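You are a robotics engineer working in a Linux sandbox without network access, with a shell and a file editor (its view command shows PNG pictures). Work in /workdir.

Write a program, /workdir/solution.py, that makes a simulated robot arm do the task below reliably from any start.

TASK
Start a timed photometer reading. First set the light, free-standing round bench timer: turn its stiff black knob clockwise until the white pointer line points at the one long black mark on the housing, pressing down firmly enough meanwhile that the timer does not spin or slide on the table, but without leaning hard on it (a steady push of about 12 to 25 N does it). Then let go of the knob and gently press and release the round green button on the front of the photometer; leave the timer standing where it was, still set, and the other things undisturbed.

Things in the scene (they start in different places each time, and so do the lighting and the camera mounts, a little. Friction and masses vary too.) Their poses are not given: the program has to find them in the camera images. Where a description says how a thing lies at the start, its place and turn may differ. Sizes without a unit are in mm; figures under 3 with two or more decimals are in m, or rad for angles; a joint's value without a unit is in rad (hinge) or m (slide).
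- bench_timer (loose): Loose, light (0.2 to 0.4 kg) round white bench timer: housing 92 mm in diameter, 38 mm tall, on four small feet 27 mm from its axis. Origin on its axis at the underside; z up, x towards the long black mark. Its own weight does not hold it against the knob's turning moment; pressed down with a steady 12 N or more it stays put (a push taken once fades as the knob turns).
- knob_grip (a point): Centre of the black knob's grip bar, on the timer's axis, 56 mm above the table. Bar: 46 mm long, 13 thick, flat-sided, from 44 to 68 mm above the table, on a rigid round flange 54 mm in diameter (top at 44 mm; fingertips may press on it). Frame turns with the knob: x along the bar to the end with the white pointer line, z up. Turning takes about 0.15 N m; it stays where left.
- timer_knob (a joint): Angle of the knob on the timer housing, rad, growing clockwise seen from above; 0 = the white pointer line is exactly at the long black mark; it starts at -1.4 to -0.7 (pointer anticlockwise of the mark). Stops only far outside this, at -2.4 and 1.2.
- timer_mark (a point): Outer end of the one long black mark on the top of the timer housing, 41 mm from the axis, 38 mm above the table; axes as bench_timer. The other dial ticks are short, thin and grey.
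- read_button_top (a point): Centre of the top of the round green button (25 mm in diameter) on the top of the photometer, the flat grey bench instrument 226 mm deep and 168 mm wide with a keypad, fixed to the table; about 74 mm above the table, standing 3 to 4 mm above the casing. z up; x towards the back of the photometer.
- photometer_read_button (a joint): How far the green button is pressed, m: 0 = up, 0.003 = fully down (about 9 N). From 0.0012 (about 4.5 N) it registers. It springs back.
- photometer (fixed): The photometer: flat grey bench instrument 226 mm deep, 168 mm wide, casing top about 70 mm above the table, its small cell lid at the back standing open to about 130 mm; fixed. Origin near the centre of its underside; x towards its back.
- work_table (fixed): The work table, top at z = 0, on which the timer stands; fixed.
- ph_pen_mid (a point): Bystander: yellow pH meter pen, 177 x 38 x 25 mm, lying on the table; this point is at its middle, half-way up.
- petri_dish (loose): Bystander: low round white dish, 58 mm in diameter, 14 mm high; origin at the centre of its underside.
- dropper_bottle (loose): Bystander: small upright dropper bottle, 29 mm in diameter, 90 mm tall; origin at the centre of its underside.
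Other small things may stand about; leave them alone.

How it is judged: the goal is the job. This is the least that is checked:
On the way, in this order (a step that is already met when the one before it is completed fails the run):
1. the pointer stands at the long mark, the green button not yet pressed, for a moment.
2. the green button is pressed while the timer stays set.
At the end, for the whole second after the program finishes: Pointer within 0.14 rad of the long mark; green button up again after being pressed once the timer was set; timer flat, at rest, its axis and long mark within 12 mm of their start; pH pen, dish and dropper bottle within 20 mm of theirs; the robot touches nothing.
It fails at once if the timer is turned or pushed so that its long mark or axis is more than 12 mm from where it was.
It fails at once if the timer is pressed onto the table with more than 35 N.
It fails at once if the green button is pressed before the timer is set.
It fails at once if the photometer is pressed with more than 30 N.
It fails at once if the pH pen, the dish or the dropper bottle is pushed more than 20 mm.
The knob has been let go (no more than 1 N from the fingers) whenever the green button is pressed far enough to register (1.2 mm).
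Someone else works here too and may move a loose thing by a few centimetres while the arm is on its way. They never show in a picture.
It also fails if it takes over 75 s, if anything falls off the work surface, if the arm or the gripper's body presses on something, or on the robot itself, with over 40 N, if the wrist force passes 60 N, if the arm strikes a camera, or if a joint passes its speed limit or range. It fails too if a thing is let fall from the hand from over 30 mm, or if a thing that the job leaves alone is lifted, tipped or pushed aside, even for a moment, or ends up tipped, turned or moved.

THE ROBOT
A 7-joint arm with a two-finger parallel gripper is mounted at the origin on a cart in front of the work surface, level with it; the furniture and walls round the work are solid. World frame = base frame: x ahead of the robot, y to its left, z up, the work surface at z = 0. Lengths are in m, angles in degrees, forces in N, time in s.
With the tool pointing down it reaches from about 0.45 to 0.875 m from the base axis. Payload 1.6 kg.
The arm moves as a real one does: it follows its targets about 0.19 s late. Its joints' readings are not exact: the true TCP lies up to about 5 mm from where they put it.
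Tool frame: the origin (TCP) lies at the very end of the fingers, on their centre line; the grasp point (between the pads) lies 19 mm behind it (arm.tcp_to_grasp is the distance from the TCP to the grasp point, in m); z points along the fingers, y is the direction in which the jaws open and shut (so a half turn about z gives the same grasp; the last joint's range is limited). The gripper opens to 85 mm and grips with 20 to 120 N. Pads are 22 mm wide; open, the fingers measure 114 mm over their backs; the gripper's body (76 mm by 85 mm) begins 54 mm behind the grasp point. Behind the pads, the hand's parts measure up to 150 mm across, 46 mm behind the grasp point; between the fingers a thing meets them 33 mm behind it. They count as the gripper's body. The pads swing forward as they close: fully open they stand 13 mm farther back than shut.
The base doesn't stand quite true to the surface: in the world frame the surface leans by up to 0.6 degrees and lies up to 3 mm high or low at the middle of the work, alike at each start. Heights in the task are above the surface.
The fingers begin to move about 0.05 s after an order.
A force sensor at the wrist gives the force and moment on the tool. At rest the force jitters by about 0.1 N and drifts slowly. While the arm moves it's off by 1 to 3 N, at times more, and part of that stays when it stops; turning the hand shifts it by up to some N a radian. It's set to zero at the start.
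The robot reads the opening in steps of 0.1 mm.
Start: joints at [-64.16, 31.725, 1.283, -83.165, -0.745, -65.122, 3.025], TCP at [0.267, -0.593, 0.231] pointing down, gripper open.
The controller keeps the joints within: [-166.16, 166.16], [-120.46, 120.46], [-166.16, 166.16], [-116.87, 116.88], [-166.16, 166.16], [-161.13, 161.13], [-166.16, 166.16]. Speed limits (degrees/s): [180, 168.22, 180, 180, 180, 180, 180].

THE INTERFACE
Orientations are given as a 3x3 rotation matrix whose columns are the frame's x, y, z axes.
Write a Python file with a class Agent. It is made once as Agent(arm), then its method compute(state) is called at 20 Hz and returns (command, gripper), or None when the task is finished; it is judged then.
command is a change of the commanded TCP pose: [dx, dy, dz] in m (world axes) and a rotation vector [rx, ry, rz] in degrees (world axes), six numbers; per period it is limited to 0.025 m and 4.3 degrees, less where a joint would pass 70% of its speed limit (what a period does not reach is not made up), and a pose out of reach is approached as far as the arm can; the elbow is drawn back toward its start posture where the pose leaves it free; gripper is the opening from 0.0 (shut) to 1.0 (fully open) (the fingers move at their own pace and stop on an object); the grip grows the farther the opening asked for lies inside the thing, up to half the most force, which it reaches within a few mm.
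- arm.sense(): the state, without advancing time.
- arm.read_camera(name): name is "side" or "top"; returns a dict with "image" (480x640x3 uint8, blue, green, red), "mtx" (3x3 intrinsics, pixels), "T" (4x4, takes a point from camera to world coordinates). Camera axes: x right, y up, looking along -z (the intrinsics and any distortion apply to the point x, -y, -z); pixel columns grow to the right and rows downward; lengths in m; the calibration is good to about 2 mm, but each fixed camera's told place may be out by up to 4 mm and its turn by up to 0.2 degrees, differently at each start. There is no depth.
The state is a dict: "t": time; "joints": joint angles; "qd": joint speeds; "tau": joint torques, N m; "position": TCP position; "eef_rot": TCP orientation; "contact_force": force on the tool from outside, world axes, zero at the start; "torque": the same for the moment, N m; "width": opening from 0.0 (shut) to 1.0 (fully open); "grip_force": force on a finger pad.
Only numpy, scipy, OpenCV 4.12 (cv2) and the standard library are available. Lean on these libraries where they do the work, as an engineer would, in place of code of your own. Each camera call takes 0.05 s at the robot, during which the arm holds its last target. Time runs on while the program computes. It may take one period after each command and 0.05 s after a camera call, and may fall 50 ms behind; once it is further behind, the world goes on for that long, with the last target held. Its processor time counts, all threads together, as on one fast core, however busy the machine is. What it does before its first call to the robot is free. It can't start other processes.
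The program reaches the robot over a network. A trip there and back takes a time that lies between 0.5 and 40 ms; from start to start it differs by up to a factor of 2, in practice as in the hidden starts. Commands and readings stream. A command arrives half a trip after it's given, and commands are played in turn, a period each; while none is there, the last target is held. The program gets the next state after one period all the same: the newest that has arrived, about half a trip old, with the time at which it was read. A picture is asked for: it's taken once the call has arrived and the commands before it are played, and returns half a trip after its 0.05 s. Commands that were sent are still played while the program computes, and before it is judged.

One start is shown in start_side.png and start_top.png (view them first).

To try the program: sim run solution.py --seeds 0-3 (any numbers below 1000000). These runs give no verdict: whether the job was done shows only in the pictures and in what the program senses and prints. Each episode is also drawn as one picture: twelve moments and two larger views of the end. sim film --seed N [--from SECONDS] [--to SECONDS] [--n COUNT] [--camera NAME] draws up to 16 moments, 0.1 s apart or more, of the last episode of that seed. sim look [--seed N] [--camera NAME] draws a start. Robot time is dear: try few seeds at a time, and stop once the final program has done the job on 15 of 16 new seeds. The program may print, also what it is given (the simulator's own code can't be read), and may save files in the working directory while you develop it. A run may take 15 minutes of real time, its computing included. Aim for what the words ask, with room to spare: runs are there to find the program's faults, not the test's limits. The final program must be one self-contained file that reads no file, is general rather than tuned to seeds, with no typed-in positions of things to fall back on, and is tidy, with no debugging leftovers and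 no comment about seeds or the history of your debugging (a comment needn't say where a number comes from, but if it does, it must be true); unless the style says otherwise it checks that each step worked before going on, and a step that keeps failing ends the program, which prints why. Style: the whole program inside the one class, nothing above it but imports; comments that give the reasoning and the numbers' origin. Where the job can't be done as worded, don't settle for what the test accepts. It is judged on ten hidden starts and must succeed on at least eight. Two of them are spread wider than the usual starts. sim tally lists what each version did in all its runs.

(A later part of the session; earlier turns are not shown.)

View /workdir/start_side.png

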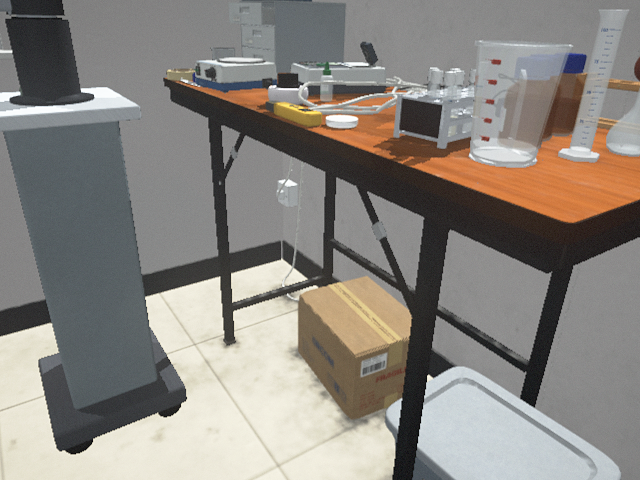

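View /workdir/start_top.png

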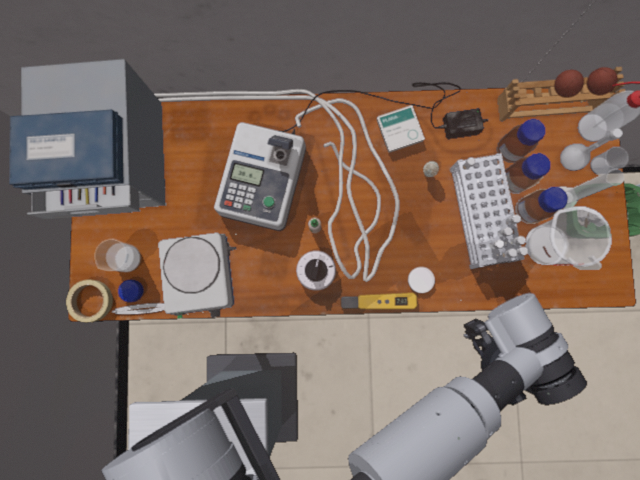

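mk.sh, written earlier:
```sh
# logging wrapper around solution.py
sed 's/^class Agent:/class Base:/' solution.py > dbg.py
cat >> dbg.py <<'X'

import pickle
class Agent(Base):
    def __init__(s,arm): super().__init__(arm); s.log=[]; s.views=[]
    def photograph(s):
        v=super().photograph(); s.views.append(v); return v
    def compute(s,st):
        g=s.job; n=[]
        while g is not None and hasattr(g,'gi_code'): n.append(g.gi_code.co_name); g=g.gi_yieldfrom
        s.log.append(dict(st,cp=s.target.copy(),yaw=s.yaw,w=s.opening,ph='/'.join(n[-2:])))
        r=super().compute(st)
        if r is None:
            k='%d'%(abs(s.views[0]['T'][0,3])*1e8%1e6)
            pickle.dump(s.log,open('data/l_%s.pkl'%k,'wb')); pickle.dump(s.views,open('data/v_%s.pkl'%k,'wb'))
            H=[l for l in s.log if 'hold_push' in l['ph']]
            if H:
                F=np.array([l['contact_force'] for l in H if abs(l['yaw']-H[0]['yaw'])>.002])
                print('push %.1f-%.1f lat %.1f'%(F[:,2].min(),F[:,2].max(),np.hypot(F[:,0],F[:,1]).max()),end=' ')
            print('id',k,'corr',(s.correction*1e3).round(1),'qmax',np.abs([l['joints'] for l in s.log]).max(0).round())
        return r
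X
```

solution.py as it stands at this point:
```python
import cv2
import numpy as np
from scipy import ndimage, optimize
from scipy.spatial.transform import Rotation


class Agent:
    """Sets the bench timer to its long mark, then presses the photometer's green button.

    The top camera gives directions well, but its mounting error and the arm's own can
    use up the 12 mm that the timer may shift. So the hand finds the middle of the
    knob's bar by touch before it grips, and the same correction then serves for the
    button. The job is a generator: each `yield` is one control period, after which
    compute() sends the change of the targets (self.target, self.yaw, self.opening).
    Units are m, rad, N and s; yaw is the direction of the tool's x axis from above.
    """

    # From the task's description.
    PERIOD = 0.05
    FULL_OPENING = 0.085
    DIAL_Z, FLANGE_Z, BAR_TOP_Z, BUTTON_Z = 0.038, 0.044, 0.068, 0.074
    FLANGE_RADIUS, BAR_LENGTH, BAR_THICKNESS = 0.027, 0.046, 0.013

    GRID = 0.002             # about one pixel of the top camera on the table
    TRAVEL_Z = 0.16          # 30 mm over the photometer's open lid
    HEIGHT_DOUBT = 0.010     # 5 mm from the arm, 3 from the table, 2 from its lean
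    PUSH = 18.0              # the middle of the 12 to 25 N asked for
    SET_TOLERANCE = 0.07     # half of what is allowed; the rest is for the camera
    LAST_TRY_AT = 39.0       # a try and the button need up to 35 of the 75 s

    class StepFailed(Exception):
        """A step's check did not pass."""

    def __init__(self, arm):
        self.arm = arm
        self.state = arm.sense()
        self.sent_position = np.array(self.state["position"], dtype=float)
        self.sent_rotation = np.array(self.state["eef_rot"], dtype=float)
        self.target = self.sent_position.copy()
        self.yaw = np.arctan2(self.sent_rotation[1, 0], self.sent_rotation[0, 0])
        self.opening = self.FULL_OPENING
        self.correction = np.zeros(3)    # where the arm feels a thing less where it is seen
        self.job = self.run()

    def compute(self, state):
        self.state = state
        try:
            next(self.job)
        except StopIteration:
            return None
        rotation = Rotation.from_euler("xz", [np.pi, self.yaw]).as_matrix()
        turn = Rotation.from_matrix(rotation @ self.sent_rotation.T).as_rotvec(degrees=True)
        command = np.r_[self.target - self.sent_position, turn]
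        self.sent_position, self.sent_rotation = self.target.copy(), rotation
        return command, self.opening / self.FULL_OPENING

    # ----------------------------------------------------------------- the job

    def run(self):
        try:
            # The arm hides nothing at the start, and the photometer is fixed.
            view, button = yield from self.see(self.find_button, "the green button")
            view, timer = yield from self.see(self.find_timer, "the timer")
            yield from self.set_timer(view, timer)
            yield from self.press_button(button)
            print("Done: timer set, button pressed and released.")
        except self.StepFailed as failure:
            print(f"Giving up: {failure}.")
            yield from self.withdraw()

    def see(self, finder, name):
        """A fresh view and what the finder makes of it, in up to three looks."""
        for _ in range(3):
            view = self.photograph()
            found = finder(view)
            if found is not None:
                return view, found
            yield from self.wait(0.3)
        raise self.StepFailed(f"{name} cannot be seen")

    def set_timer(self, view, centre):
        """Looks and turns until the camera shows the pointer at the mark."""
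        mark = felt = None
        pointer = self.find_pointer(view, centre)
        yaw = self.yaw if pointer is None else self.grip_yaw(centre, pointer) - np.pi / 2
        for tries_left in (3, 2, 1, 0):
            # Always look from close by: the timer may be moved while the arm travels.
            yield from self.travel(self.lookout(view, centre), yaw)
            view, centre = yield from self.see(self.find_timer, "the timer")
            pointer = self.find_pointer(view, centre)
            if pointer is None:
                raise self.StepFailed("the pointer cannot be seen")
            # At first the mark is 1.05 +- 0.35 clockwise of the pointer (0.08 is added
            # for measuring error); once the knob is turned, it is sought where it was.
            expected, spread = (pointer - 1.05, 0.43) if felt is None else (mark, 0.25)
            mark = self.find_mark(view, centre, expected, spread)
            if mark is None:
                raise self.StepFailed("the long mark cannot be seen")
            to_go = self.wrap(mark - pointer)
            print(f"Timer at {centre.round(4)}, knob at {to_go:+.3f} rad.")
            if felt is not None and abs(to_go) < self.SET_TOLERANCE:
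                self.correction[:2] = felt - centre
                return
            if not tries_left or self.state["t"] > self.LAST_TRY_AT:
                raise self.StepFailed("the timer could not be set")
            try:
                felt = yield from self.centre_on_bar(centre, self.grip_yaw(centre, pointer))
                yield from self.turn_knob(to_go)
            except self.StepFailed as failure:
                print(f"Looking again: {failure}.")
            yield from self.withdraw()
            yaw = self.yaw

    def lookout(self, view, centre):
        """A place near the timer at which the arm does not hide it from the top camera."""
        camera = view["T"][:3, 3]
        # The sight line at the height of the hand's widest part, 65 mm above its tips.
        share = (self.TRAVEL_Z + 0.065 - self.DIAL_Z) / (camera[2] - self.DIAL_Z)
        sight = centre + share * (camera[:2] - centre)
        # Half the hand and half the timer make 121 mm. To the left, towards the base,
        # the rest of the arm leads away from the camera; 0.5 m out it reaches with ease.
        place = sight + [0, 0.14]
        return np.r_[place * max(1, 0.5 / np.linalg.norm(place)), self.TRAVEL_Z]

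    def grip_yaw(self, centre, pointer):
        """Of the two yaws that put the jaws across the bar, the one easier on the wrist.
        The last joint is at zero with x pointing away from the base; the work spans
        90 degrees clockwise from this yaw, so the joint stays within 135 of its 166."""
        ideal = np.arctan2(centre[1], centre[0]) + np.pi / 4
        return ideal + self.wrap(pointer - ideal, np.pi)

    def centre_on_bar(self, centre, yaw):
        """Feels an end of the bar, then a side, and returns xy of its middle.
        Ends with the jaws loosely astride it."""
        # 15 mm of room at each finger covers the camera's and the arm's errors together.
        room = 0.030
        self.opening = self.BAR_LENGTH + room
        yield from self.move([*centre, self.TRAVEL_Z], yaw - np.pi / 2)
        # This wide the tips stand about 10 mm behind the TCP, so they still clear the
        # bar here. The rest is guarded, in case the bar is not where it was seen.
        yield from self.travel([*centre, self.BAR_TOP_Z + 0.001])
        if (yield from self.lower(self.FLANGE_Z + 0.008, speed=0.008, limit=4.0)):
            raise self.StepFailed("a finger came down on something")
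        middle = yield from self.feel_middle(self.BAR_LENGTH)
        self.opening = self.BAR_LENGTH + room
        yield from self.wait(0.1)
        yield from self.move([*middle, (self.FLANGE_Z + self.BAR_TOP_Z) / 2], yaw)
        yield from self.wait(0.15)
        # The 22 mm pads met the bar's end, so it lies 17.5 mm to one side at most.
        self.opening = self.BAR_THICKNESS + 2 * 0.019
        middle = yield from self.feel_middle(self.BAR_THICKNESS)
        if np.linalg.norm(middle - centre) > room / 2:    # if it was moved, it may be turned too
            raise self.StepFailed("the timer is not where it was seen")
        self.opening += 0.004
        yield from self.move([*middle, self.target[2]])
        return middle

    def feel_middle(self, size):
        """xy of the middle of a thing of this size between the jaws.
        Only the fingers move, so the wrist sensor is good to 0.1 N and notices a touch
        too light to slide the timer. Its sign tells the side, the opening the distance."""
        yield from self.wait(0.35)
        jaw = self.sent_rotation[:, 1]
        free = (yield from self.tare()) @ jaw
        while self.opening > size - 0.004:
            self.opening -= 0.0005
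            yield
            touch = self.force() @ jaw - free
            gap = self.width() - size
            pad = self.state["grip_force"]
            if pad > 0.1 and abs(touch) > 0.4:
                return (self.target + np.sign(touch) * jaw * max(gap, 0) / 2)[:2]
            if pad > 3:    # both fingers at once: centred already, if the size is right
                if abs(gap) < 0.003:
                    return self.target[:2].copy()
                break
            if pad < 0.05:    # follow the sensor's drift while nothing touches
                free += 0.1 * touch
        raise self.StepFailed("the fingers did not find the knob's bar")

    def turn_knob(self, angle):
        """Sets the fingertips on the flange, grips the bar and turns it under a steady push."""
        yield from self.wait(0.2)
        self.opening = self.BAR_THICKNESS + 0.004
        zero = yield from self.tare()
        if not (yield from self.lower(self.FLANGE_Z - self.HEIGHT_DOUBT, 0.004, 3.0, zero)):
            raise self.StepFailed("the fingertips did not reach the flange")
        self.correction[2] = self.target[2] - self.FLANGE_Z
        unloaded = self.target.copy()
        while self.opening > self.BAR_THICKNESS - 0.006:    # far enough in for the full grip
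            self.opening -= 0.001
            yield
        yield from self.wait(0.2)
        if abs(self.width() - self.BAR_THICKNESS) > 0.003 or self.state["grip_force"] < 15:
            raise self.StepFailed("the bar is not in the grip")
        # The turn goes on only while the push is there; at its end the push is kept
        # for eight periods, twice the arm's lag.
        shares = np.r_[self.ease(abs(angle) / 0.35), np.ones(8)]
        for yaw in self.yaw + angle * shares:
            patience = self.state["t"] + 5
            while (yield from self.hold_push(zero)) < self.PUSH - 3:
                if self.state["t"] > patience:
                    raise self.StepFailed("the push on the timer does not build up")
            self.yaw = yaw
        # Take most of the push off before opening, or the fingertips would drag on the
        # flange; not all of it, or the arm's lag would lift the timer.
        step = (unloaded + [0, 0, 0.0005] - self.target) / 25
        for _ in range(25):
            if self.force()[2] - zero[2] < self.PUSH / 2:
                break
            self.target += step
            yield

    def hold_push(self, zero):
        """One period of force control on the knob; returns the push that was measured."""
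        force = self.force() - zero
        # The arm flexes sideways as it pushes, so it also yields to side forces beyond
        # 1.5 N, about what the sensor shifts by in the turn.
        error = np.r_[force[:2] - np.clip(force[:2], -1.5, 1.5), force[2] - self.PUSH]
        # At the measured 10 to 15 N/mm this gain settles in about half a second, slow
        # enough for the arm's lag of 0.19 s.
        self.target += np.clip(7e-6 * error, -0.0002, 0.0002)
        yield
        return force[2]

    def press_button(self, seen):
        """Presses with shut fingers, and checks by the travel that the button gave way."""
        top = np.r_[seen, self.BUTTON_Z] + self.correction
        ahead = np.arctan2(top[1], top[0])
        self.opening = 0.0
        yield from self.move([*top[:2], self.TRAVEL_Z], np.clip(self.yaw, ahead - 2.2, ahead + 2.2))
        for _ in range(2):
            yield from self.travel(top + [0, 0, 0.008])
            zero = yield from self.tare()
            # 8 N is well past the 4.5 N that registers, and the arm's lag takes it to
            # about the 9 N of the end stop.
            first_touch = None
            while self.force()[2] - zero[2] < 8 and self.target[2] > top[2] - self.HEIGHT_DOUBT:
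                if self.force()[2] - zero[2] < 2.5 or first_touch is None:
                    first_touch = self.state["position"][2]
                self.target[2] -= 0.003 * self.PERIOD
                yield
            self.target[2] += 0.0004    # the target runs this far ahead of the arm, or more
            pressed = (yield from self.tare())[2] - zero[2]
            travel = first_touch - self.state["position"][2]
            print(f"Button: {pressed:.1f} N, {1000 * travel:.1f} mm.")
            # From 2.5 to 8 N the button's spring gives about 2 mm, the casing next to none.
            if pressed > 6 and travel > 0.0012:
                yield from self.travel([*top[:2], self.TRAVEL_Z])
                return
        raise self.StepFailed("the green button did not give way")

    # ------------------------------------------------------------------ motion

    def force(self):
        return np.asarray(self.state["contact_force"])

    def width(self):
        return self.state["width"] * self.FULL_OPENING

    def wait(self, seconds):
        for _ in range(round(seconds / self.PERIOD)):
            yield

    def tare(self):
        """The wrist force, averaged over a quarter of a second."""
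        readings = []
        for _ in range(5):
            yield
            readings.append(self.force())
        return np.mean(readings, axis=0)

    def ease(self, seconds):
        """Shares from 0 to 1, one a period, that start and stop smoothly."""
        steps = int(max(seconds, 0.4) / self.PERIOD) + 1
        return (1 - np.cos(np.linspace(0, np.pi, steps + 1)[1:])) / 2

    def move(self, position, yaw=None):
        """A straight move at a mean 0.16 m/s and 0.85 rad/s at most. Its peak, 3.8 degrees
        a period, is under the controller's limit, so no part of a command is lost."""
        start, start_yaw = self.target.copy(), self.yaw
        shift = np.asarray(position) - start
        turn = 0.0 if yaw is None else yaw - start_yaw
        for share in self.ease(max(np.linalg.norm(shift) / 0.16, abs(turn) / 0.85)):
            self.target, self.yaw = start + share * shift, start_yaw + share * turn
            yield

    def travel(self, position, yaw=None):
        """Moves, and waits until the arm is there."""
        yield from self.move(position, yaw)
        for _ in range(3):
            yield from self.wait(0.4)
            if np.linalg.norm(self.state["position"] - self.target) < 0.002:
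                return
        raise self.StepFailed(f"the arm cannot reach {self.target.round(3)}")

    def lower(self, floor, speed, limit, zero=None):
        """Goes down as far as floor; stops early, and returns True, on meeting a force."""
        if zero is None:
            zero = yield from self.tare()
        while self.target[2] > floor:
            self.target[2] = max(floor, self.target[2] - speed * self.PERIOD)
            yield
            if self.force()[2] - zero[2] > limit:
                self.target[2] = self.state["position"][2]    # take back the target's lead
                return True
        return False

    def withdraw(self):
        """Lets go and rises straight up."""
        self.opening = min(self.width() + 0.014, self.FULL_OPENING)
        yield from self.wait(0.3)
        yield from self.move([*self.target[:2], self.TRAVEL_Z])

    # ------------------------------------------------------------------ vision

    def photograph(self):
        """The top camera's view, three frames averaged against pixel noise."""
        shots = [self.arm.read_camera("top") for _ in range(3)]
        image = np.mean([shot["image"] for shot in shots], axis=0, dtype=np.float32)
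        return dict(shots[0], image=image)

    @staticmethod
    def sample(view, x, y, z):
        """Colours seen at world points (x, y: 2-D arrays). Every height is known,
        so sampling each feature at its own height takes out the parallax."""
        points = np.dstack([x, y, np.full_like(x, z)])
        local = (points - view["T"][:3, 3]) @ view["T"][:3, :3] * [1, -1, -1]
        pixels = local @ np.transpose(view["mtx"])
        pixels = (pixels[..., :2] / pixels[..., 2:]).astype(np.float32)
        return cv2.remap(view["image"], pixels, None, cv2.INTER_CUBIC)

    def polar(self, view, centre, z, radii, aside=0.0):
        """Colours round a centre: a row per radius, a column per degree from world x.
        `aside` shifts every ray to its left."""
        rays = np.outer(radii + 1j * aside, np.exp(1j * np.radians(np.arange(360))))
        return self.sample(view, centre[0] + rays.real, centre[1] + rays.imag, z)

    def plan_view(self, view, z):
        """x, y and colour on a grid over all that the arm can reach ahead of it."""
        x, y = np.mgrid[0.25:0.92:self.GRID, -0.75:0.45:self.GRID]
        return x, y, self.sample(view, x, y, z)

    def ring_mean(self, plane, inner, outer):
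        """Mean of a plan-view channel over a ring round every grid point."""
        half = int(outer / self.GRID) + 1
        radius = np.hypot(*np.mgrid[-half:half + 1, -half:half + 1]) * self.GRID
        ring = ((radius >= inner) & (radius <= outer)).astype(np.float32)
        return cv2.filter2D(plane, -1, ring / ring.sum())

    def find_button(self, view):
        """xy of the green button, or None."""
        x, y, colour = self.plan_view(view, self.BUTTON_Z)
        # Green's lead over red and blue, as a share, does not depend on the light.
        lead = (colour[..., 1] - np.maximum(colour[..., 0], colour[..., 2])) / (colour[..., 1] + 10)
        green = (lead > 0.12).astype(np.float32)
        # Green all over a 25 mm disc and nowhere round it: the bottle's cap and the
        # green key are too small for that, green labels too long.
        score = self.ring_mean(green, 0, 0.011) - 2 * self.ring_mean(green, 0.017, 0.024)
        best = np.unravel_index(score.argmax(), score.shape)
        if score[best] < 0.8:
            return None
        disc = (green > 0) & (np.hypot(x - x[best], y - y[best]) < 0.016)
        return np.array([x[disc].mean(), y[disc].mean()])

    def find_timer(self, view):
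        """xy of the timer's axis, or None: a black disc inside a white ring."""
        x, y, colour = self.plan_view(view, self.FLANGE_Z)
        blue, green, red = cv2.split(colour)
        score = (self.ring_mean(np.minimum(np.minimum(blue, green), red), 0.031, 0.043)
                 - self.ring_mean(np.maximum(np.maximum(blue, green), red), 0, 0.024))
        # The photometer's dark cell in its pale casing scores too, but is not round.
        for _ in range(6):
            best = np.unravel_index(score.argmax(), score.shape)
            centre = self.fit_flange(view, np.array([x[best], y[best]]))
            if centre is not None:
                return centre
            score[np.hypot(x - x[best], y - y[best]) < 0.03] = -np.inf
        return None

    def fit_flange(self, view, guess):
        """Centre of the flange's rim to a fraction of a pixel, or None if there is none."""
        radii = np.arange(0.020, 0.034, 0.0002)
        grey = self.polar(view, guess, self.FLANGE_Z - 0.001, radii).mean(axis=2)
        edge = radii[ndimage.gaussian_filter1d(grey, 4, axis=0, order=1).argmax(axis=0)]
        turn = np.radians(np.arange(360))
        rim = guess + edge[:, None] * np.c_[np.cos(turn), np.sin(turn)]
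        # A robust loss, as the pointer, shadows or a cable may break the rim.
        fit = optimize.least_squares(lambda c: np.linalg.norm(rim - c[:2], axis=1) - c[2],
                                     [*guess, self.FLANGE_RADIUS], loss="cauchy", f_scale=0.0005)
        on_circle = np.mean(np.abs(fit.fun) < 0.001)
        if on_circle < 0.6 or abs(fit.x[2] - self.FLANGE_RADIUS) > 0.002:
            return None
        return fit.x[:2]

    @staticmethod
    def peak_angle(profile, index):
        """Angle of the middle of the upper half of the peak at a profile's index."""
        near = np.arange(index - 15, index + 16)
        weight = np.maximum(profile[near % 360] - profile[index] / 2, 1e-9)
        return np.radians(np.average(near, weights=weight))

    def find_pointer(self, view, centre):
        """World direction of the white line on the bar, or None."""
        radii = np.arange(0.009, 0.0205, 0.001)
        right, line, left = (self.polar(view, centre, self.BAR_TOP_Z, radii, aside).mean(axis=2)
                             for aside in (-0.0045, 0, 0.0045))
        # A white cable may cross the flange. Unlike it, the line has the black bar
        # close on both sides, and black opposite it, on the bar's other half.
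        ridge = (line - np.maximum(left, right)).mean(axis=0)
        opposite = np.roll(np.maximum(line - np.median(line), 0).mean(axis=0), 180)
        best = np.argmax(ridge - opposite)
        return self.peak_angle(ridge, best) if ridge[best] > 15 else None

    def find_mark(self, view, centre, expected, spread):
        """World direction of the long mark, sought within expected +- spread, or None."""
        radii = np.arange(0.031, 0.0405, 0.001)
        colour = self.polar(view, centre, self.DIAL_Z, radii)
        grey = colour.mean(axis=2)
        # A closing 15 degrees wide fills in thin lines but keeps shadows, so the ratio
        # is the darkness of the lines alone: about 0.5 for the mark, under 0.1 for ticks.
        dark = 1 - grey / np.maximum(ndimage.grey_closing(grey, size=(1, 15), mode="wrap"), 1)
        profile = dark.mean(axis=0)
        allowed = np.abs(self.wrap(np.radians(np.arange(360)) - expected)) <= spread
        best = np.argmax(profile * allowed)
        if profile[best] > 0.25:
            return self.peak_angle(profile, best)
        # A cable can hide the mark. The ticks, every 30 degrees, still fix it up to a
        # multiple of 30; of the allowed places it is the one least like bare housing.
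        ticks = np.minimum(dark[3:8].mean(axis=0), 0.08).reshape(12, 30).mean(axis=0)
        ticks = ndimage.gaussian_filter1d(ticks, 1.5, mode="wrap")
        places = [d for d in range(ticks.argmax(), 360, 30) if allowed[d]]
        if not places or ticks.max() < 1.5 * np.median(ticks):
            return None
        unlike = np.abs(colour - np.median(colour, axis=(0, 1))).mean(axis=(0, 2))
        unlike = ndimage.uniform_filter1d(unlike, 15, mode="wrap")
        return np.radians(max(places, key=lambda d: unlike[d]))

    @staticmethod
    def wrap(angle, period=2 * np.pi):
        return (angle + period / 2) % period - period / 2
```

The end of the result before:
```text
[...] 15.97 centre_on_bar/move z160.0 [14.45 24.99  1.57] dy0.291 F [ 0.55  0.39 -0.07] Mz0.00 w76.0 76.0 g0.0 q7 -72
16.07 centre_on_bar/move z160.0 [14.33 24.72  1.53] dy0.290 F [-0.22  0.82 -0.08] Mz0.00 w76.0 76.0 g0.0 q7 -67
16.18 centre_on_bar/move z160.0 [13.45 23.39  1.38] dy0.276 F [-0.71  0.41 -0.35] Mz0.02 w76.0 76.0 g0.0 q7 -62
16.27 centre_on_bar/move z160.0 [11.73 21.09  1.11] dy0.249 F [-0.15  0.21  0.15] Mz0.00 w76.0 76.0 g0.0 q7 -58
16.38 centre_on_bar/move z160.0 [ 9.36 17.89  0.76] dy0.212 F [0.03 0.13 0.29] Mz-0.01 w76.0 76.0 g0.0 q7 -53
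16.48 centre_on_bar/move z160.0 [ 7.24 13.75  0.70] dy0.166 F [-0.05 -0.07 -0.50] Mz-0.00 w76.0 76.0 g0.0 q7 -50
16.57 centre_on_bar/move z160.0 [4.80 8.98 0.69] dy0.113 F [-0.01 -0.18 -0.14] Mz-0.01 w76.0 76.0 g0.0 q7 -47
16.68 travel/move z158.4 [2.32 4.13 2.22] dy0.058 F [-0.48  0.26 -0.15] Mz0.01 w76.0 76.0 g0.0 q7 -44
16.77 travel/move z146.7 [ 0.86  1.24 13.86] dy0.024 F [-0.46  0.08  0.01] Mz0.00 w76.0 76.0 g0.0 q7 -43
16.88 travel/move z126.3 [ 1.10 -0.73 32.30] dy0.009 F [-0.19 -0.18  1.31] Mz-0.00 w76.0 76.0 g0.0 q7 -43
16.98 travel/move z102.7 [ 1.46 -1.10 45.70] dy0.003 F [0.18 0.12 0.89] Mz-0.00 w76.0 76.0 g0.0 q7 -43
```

```bash
cd /workdir; python3 - <<'E'
s=open('solution.py').read()
def rep(a,b):
    global s
    assert s.count(a)==1,a
    s=s.replace(a,b)
rep('''        yield from self.wait(0.1)
        yield from self.move([*middle, (self.FLANGE_Z + self.BAR_TOP_Z) / 2], yaw)
''','''        # Shift first, then turn: off centre, a finger would sweep into the bar's corner.
        yield from self.move([*middle, (self.FLANGE_Z + self.BAR_TOP_Z) / 2])
        yield from self.move(self.target, yaw)
''')
rep('''        if np.linalg.norm(middle - centre) > room / 2:    # if it was moved, it may be turned too
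''','''        if np.linalg.norm(middle - centre) > room / 2:    # moved, so perhaps turned too
''')
rep('''        free = (yield from self.tare()) @ jaw
''','''        free = (yield from self.tare()) @ jaw
        if self.state["grip_force"] > 0.1:
            raise self.StepFailed("an open finger touches something")
''')
open('solution.py','w').write(s)
E
sh mk.sh; sed -n '/^Dbg=Agent/,$p' inj.py | sed 's/d={.*}\[k\]/d={607164:(-.02,.02),832665:(.004,-.017),279808:(.011,.015)}[k]/' > t.txt; cat dbg.py t.txt > inj.py; sim run inj.py --seeds 0-2
```

```text
seed 0: ran (49.65 s)
  peaks (forces smoothed over 0.04 s; joint_speed as a share of its limit): {'wrist_N': 19.68, 'joint_speed': 0.34}
  printed:
    Timer at [ 0.4547 -0.1762], knob at -0.842 rad.
    inject (-0.02, 0.02)
    Looking again: the fingers did not find the knob's bar.
    Timer at [ 0.4547 -0.1762], knob at -0.843 rad.
    Timer at [ 0.4547 -0.1763], knob at -0.006 rad.
    Button: 8.7 N, 2.6 mm.
    Done: timer set, button pressed and released.
    push 16.4-19.8 lat 4.1 first [ 0.4547 -0.1762] id 607164 corr [-2.  -2.6  4.7] qmax [ 64.  40.  23. 117.  19.  65.  66.]
seed 1: ran (36.72 s)
  peaks (forces smoothed over 0.04 s; joint_speed as a share of its limit): {'wrist_N': 18.89, 'joint_speed': 0.33}
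  printed:
    Timer at [ 0.4582 -0.2195], knob at -1.167 rad.
    inject (0.004, -0.017)
    Timer at [ 0.4582 -0.2199], knob at -0.017 rad.
    Button: 8.7 N, 2.6 mm.
    Done: timer set, button pressed and released.
    push 16.0-18.5 lat 4.4 first [ 0.4582 -0.2195] id 832665 corr [ 3.  -6.9  4.4] qmax [ 64.  41.  23. 115.  21.  65. 107.]
seed 2: ran (51.79 s)
  peaks (forces smoothed over 0.04 s; joint_speed as a share of its limit): {'wrist_N': 20.15, 'joint_speed': 0.39}
  printed:
    Timer at [ 0.427  -0.1885], knob at -1.006 rad.
    inject (0.011, 0.015)
    Looking again: the timer is not where it was seen.
    Timer at [ 0.427  -0.1885], knob at -1.004 rad.
    Timer at [ 0.427  -0.1885], knob at +0.021 rad.
    Button: 8.4 N, 2.5 mm.
    Done: timer set, button pressed and released.
    push 16.5-20.2 lat 3.9 first [ 0.4271 -0.1885] id 279808 corr [-1.8 -2.7  4.6] qmax [ 64.  44.  42. 117.  36.  65. 111.]
seed 0 drawn, picture: /workdir/pics/film_36_0.png
seed 1 drawn, picture: /workdir/pics/film_36_1.png
seed 2 drawn, picture: /workdir/pics/film_36_2.png
3 run
```

```bash
cd /workdir; sed -i 's/print(f"Timer at {centre.round(4)}, knob at {to_go:+.3f} rad.")/print(f"Timer at {centre.round(4)}, mark at {mark:.3f}, knob at {to_go:+.3f} rad.")/' solution.py; sed -n 60,250p solution.py; sim run solution.py --seeds 100-107 | grep -v drawn
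```

```text
        try:
            # The arm hides nothing at the start, and the photometer is fixed.
            view, button = yield from self.see(self.find_button, "the green button")
            view, timer = yield from self.see(self.find_timer, "the timer")
            yield from self.set_timer(view, timer)
            yield from self.press_button(button)
            print("Done: timer set, button pressed and released.")
        except self.StepFailed as failure:
            print(f"Giving up: {failure}.")
            yield from self.withdraw()

    def see(self, finder, name):
        """A fresh view and what the finder makes of it, in up to three looks."""
        for _ in range(3):
            view = self.photograph()
            found = finder(view)
            if found is not None:
                return view, found
            yield from self.wait(0.3)
        raise self.StepFailed(f"{name} cannot be seen")

    def set_timer(self, view, centre):
        """Looks and turns until the camera shows the pointer at the mark."""
        mark = felt = None
        pointer = self.find_pointer(view, centre)
        yaw = self.yaw if pointer is None else self.grip_yaw(centre, pointer) - np.pi / 2
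        for tries_left in (3, 2, 1, 0):
            # Always look from close by: the timer may be moved while the arm travels.
            yield from self.travel(self.lookout(view, centre), yaw)
            view, centre = yield from self.see(self.find_timer, "the timer")
            pointer = self.find_pointer(view, centre)
            if pointer is None:
                raise self.StepFailed("the pointer cannot be seen")
            # At first the mark is 1.05 +- 0.35 clockwise of the pointer (0.08 is added
            # for measuring error); once the knob is turned, it is sought where it was.
            expected, spread = (pointer - 1.05, 0.43) if felt is None else (mark, 0.25)
            mark = self.find_mark(view, centre, expected, spread)
            if mark is None:
                raise self.StepFailed("the long mark cannot be seen")
            to_go = self.wrap(mark - pointer)
            print(f"Timer at {centre.round(4)}, mark at {mark:.3f}, knob at {to_go:+.3f} rad.")
            if felt is not None and abs(to_go) < self.SET_TOLERANCE:
                self.correction[:2] = felt - centre
                return
            if not tries_left or self.state["t"] > self.LAST_TRY_AT:
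                raise self.StepFailed("the timer could not be set")
            try:
                felt = yield from self.centre_on_bar(centre, self.grip_yaw(centre, pointer))
                yield from self.turn_knob(to_go)
            except self.StepFailed as failure:
                print(f"Looking again: {failure}.")
            yield from self.withdraw()
            yaw = self.yaw

    def lookout(self, view, centre):
        """A place near the timer at which the arm does not hide it from the top camera."""
        camera = view["T"][:3, 3]
        # The sight line at the height of the hand's widest part, 65 mm above its tips.
        share = (self.TRAVEL_Z + 0.065 - self.DIAL_Z) / (camera[2] - self.DIAL_Z)
        sight = centre + share * (camera[:2] - centre)
        # Half the hand and half the timer make 121 mm. To the left, towards the base,
        # the rest of the arm leads away from the camera; 0.5 m out it reaches with ease.
        place = sight + [0, 0.14]
        return np.r_[place * max(1, 0.5 / np.linalg.norm(place)), self.TRAVEL_Z]

    def grip_yaw(self, centre, pointer):
        """Of the two yaws that put the jaws across the bar, the one easier on the wrist.
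        The last joint is at zero with x pointing away from the base; the work spans
        90 degrees clockwise from this yaw, so the joint stays within 135 of its 166."""
        ideal = np.arctan2(centre[1], centre[0]) + np.pi / 4
        return ideal + self.wrap(pointer - ideal, np.pi)

    def centre_on_bar(self, centre, yaw):
        """Feels an end of the bar, then a side, and returns xy of its middle.
        Ends with the jaws loosely astride it."""
        # 15 mm of room at each finger covers the camera's and the arm's errors together.
        room = 0.030
        self.opening = self.BAR_LENGTH + room
        yield from self.move([*centre, self.TRAVEL_Z], yaw - np.pi / 2)
        # This wide the tips stand about 10 mm behind the TCP, so they still clear the
        # bar here. The rest is guarded, in case the bar is not where it was seen.
        yield from self.travel([*centre, self.BAR_TOP_Z + 0.001])
        if (yield from self.lower(self.FLANGE_Z + 0.008, speed=0.008, limit=4.0)):
            raise self.StepFailed("a finger came down on something")
        middle = yield from self.feel_middle(self.BAR_LENGTH)
        self.opening = self.BAR_LENGTH + room
        # Shift first, then turn: off centre, a finger would sweep into the bar's corner.
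        yield from self.move([*middle, (self.FLANGE_Z + self.BAR_TOP_Z) / 2])
        yield from self.move(self.target, yaw)
        yield from self.wait(0.15)
        # The 22 mm pads met the bar's end, so it lies 17.5 mm to one side at most.
        self.opening = self.BAR_THICKNESS + 2 * 0.019
        middle = yield from self.feel_middle(self.BAR_THICKNESS)
        if np.linalg.norm(middle - centre) > room / 2:    # moved, so perhaps turned too
            raise self.StepFailed("the timer is not where it was seen")
        self.opening += 0.004
        yield from self.move([*middle, self.target[2]])
        return middle

    def feel_middle(self, size):
        """xy of the middle of a thing of this size between the jaws.
        Only the fingers move, so the wrist sensor is good to 0.1 N and notices a touch
        too light to slide the timer. Its sign tells the side, the opening the distance."""
        yield from self.wait(0.35)
        jaw = self.sent_rotation[:, 1]
        free = (yield from self.tare()) @ jaw
        if self.state["grip_force"] > 0.1:
            raise self.StepFailed("an open finger touches something")
        while self.opening > size - 0.004:
            self.opening -= 0.0005
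            yield
            touch = self.force() @ jaw - free
            gap = self.width() - size
            pad = self.state["grip_force"]
            if pad > 0.1 and abs(touch) > 0.4:
                return (self.target + np.sign(touch) * jaw * max(gap, 0) / 2)[:2]
            if pad > 3:    # both fingers at once: centred already, if the size is right
                if abs(gap) < 0.003:
                    return self.target[:2].copy()
                break
            if pad < 0.05:    # follow the sensor's drift while nothing touches
                free += 0.1 * touch
        raise self.StepFailed("the fingers did not find the knob's bar")

    def turn_knob(self, angle):
        """Sets the fingertips on the flange, grips the bar and turns it under a steady push."""
        yield from self.wait(0.2)
        self.opening = self.BAR_THICKNESS + 0.004
        zero = yield from self.tare()
        if not (yield from self.lower(self.FLANGE_Z - self.HEIGHT_DOUBT, 0.004, 3.0, zero)):
            raise self.StepFailed("the fingertips did not reach the flange")
        self.correction[2] = self.target[2] - self.FLANGE_Z
        unloaded = self.target.copy()
        while self.opening > self.BAR_THICKNESS - 0.006:    # far enough in for the full grip
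            self.opening -= 0.001
            yield
        yield from self.wait(0.2)
        if abs(self.width() - self.BAR_THICKNESS) > 0.003 or self.state["grip_force"] < 15:
            raise self.StepFailed("the bar is not in the grip")
        # The turn goes on only while the push is there; at its end the push is kept
        # for eight periods, twice the arm's lag.
        shares = np.r_[self.ease(abs(angle) / 0.35), np.ones(8)]
        for yaw in self.yaw + angle * shares:
            patience = self.state["t"] + 5
            while (yield from self.hold_push(zero)) < self.PUSH - 3:
                if self.state["t"] > patience:
                    raise self.StepFailed("the push on the timer does not build up")
            self.yaw = yaw
        # Take most of the push off before opening, or the fingertips would drag on the
        # flange; not all of it, or the arm's lag would lift the timer.
        step = (unloaded + [0, 0, 0.0005] - self.target) / 25
        for _ in range(25):
            if self.force()[2] - zero[2] < self.PUSH / 2:
                break
            self.target += step
            yield

    def hold_push(self, zero):
        """One period of force control on the knob; returns the push that was measured."""
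        force = self.force() - zero
        # The arm flexes sideways as it pushes, so it also yields to side forces beyond
        # 1.5 N, about what the sensor shifts by in the turn.
        error = np.r_[force[:2] - np.clip(force[:2], -1.5, 1.5), force[2] - self.PUSH]
        # At the measured 10 to 15 N/mm this gain settles in about half a second, slow
        # enough for the arm's lag of 0.19 s.
        self.target += np.clip(7e-6 * error, -0.0002, 0.0002)
        yield
        return force[2]

    def press_button(self, seen):
        """Presses with shut fingers, and checks by the travel that the button gave way."""
        top = np.r_[seen, self.BUTTON_Z] + self.correction
        ahead = np.arctan2(top[1], top[0])
        self.opening = 0.0
        yield from self.move([*top[:2], self.TRAVEL_Z], np.clip(self.yaw, ahead - 2.2, ahead + 2.2))
        for _ in range(2):
            yield from self.travel(top + [0, 0, 0.008])
            zero = yield from self.tare()
            # 8 N is well past the 4.5 N that registers, and the arm's lag takes it to
            # about the 9 N of the end stop.
            first_touch = None
            while self.force()[2] - zero[2] < 8 and self.target[2] > top[2] - self.HEIGHT_DOUBT:
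                if self.force()[2] - zero[2] < 2.5 or first_touch is None:
                    first_touch = self.state["position"][2]
                self.target[2] -= 0.003 * self.PERIOD
                yield
            self.target[2] += 0.0004    # the target runs this far ahead of the arm, or more
            pressed = (yield from self.tare())[2] - zero[2]
            travel = first_touch - self.state["position"][2]
            print(f"Button: {pressed:.1f} N, {1000 * travel:.1f} mm.")
            # From 2.5 to 8 N the button's spring gives about 2 mm, the casing next to none.
seed 100: ran (37.65 s)
  peaks (forces smoothed over 0.04 s; joint_speed as a share of its limit): {'wrist_N': 19.06, 'joint_speed': 0.34}
  printed:
    Timer at [ 0.4532 -0.2376], mark at 3.355, knob at -0.731 rad.
    Timer at [ 0.4531 -0.2375], mark at 3.362, knob at -0.008 rad.
    Button: 8.6 N, 2.6 mm.
    Done: timer set, button pressed and released.
seed 101: ran (37.85 s)
  peaks (forces smoothed over 0.04 s; joint_speed as a share of its limit): {'wrist_N': 23.57, 'joint_speed': 0.32}
  printed:
    Timer at [ 0.4676 -0.2765], mark at 4.687, knob at -1.040 rad.
    Timer at [ 0.4676 -0.2766], mark at 4.682, knob at -0.006 rad.
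    Button: 8.7 N, 2.5 mm.
    Done: timer set, button pressed and released.
seed 102: ran (38.77 s)
  peaks (forces smoothed over 0.04 s; joint_speed as a share of its limit): {'wrist_N': 19.64, 'joint_speed': 0.39}
  printed:
    Timer at [ 0.4069 -0.2292], mark at 0.055, knob at -1.298 rad.
    Timer at [ 0.4071 -0.2293], mark at 0.087, knob at +0.041 rad.
    Button: 8.4 N, 2.4 mm.
    Done: timer set, button pressed and released.
seed 103: ran (35.62 s)
  peaks (forces smoothed over 0.04 s; joint_speed as a share of its limit): {'wrist_N': 23.57, 'joint_speed': 0.34}
  printed:
    Timer at [ 0.4586 -0.2737], mark at 4.481, knob at -0.800 rad.
    Timer at [ 0.4585 -0.2738], mark at 4.483, knob at -0.002 rad.
    Button: 10.6 N, 2.6 mm.
    Done: timer set, button pressed and released.
seed 104: ran (38.29 s)
  peaks (forces smoothed over 0.04 s; joint_speed as a share of its limit): {'wrist_N': 19.01, 'joint_speed': 0.35}
  printed:
    Timer at [ 0.4175 -0.289 ], mark at 5.719, knob at -1.121 rad.
    Timer at [ 0.4175 -0.289 ], mark at 5.716, knob at +0.001 rad.
    Button: 9.6 N, 2.6 mm.
    Done: timer set, button pressed and released.
seed 105: ran (37.68 s)
  peaks (forces smoothed over 0.04 s; joint_speed as a share of its limit): {'wrist_N': 23.29, 'joint_speed': 0.33}
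  printed:
    Timer at [ 0.5276 -0.2321], mark at 3.087, knob at -1.166 rad.
    Timer at [ 0.5279 -0.2324], mark at 3.114, knob at +0.011 rad.
    Button: 9.4 N, 2.6 mm.
    Done: timer set, button pressed and released.
seed 106: ran (37.24 s)
  peaks (forces smoothed over 0.04 s; joint_speed as a share of its limit): {'wrist_N': 23.76, 'joint_speed': 0.39}
  printed:
    Timer at [ 0.4723 -0.3069], mark at 1.087, knob at -0.727 rad.
    Timer at [ 0.4716 -0.3069], mark at 1.093, knob at +0.011 rad.
    Button: 9.1 N, 2.6 mm.
    Done: timer set, button pressed and released.
seed 107: ran (40.49 s)
  peaks (forces smoothed over 0.04 s; joint_speed as a share of its limit): {'wrist_N': 19.19, 'joint_speed': 0.39}
  printed:
    Timer at [ 0.4245 -0.1876], mark at 1.376, knob at -1.302 rad.
    Timer at [ 0.4244 -0.1876], mark at 1.361, knob at -0.007 rad.
    Button: 8.1 N, 2.5 mm.
    Done: timer set, button pressed and released.
8 run
```

```bash
cd /workdir; sim run solution.py --seeds 108-115 | grep -v drawn; sim tally; python3 - <<'E'
import cv2,glob,numpy as np
L=[cv2.resize(cv2.imread(glob.glob('pics/film_*_%d.png'%s)[-1])[800:990,170:430],None,fx=1.85,fy=1.85,interpolation=cv2.INTER_CUBIC) for s in range(100,116)]
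cv2.imwrite('m.png',np.vstack([np.hstack(L[i:i+4]) for i in range(0,16,4)]))
E
```

View /workdir/m.png

```text
seed 108: ran (38.09 s)
  peaks (forces smoothed over 0.04 s; joint_speed as a share of its limit): {'wrist_N': 23.59, 'joint_speed': 0.33}
  printed:
    Timer at [ 0.4974 -0.2769], mark at 5.188, knob at -0.790 rad.
    Timer at [ 0.4974 -0.2772], mark at 5.215, knob at +0.002 rad.
    Button: 10.8 N, 2.6 mm.
    Done: timer set, button pressed and released.
seed 109: ran (38.32 s)
  peaks (forces smoothed over 0.04 s; joint_speed as a share of its limit): {'wrist_N': 22.75, 'joint_speed': 0.33}
  printed:
    Timer at [ 0.4605 -0.2537], mark at 3.352, knob at -0.981 rad.
    Timer at [ 0.4603 -0.2536], mark at 3.355, knob at +0.006 rad.
    Button: 8.8 N, 2.6 mm.
    Done: timer set, button pressed and released.
seed 110: ran (38.09 s)
  peaks (forces smoothed over 0.04 s; joint_speed as a share of its limit): {'wrist_N': 23.24, 'joint_speed': 0.33}
  printed:
    Timer at [ 0.5083 -0.1989], mark at 1.800, knob at -1.221 rad.
    Timer at [ 0.5082 -0.199 ], mark at 1.789, knob at +0.011 rad.
    Button: 8.9 N, 2.6 mm.
    Done: timer set, button pressed and released.
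seed 111: ran (38.95 s)
  peaks (forces smoothed over 0.04 s; joint_speed as a share of its limit): {'wrist_N': 23.56, 'joint_speed': 0.33}
  printed:
    Timer at [ 0.5175 -0.1734], mark at 3.087, knob at -0.880 rad.
    Timer at [ 0.5175 -0.1733], mark at 3.088, knob at -0.003 rad.
    Button: 9.0 N, 2.6 mm.
    Done: timer set, button pressed and released.
seed 112: ran (38.83 s)
  peaks (forces smoothed over 0.04 s; joint_speed as a share of its limit): {'wrist_N': 19.24, 'joint_speed': 0.39}
  printed:
    Timer at [ 0.4353 -0.2036], mark at 2.658, knob at -1.346 rad.
    Timer at [ 0.4351 -0.2037], mark at 2.654, knob at +0.012 rad.
    Button: 9.0 N, 2.7 mm.
    Done: timer set, button pressed and released.
seed 113: ran (37.99 s)
  peaks (forces smoothed over 0.04 s; joint_speed as a share of its limit): {'wrist_N': 20.4, 'joint_speed': 0.33}
  printed:
    Timer at [ 0.4548 -0.2478], mark at 3.195, knob at -1.092 rad.
    Timer at [ 0.4549 -0.2479], mark at 3.195, knob at -0.007 rad.
    Button: 8.1 N, 2.5 mm.
    Done: timer set, button pressed and released.
seed 114: ran (38.42 s)
  peaks (forces smoothed over 0.04 s; joint_speed as a share of its limit): {'wrist_N': 22.91, 'joint_speed': 0.34}
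  printed:
    Timer at [ 0.5718 -0.3036], mark at 2.006, knob at -0.986 rad.
    Timer at [ 0.5718 -0.3037], mark at 2.011, knob at +0.016 rad.
    Button: 8.8 N, 2.5 mm.
    Done: timer set, button pressed and released.
seed 115: ran (38.83 s)
  peaks (forces smoothed over 0.04 s; joint_speed as a share of its limit): {'wrist_N': 22.68, 'joint_speed': 0.33}
  printed:
    Timer at [ 0.4694 -0.2875], mark at 1.463, knob at -1.410 rad.
    Timer at [ 0.4695 -0.2875], mark at 1.463, knob at +0.005 rad.
    Button: 8.7 N, 2.6 mm.
    Done: timer set, button pressed and released.
8 run
version 1, grab.py: 16 runs, on seeds 0-15; peak wrist force 0 N, highest fall 0 mm, largest shift of a thing to be left alone 0 mm
version 2, exp.py: 1 runs, on seeds 0; peak wrist force 38 N, highest fall 0 mm, largest shift of a thing to be left alone 0 mm
version 3, exp.py: 1 runs, on seeds 6; peak wrist force 24 N, highest fall 0 mm, largest shift of a thing to be left alone 0 mm
version 4, dbg.py: 4 runs, on seeds 12-15; peak wrist force 24 N, highest fall 0 mm, largest shift of a thing to be left alone 1 mm
version 5, reach.py: 1 runs, on seeds 0; peak wrist force 1 N, highest fall 0 mm, largest shift of a thing to be left alone 0 mm
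version 6, dbg.py: 6 runs, on seeds 16-21; peak wrist force 24 N, highest fall 0 mm, largest shift of a thing to be left alone 0 mm
version 7, inj.py: 4 runs, on seeds 0-3; peak wrist force 20 N, highest fall 0 mm, largest shift of a thing to be left alone 11 mm
version 8, inj.py: 3 runs, on seeds 0-2; peak wrist force 20 N, highest fall 0 mm, largest shift of a thing to be left alone 0 mm
version 9, solution.py as it stands: 16 runs, on seeds 100-115; peak wrist force 24 N, highest fall 0 mm, largest shift of a thing to be left alone 1 mm
```

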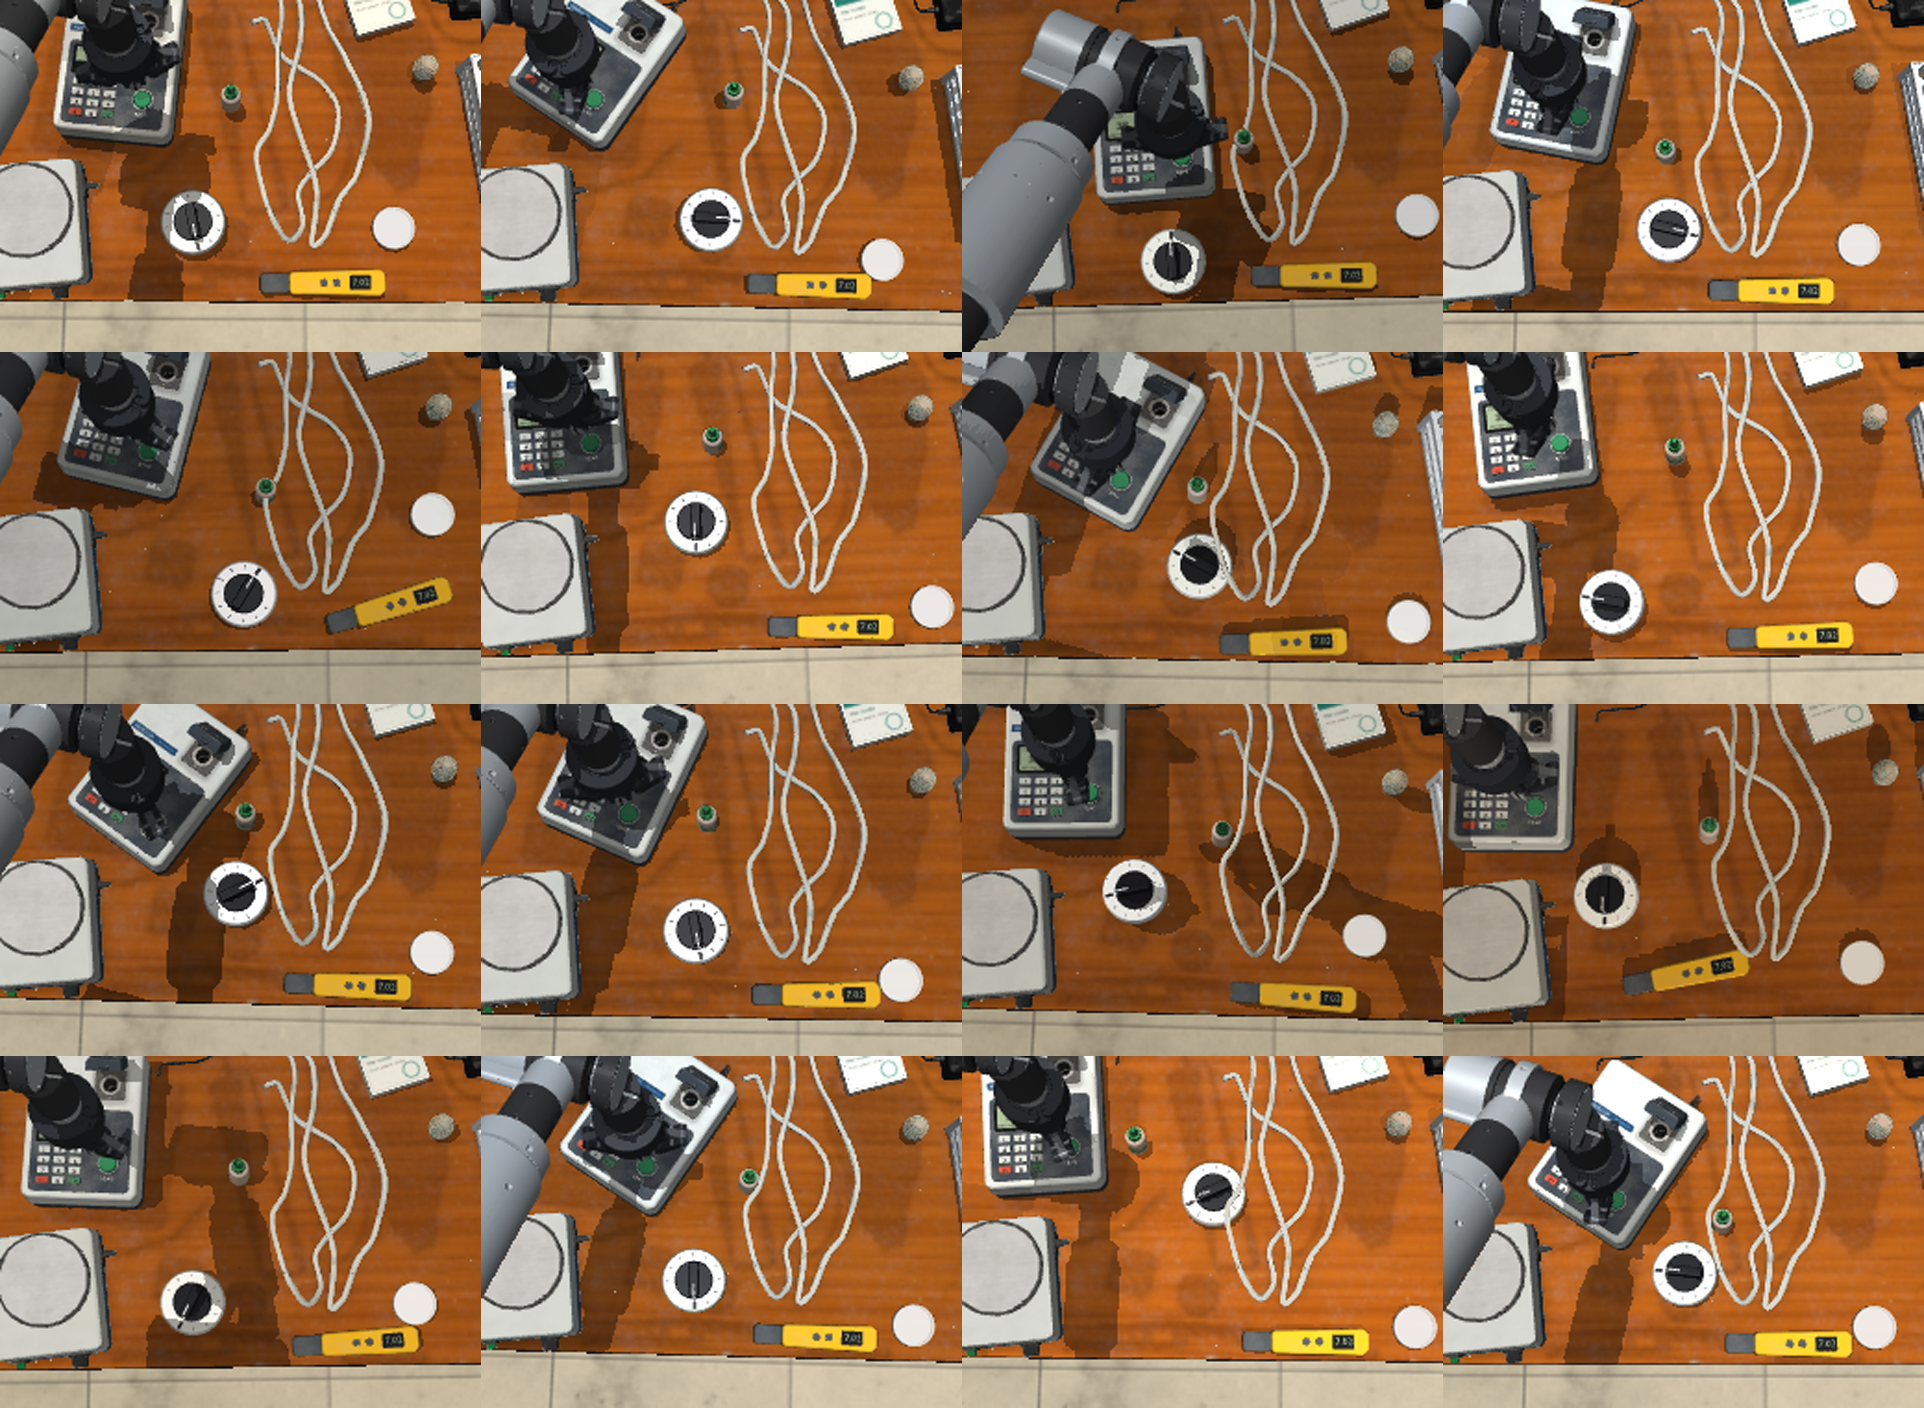

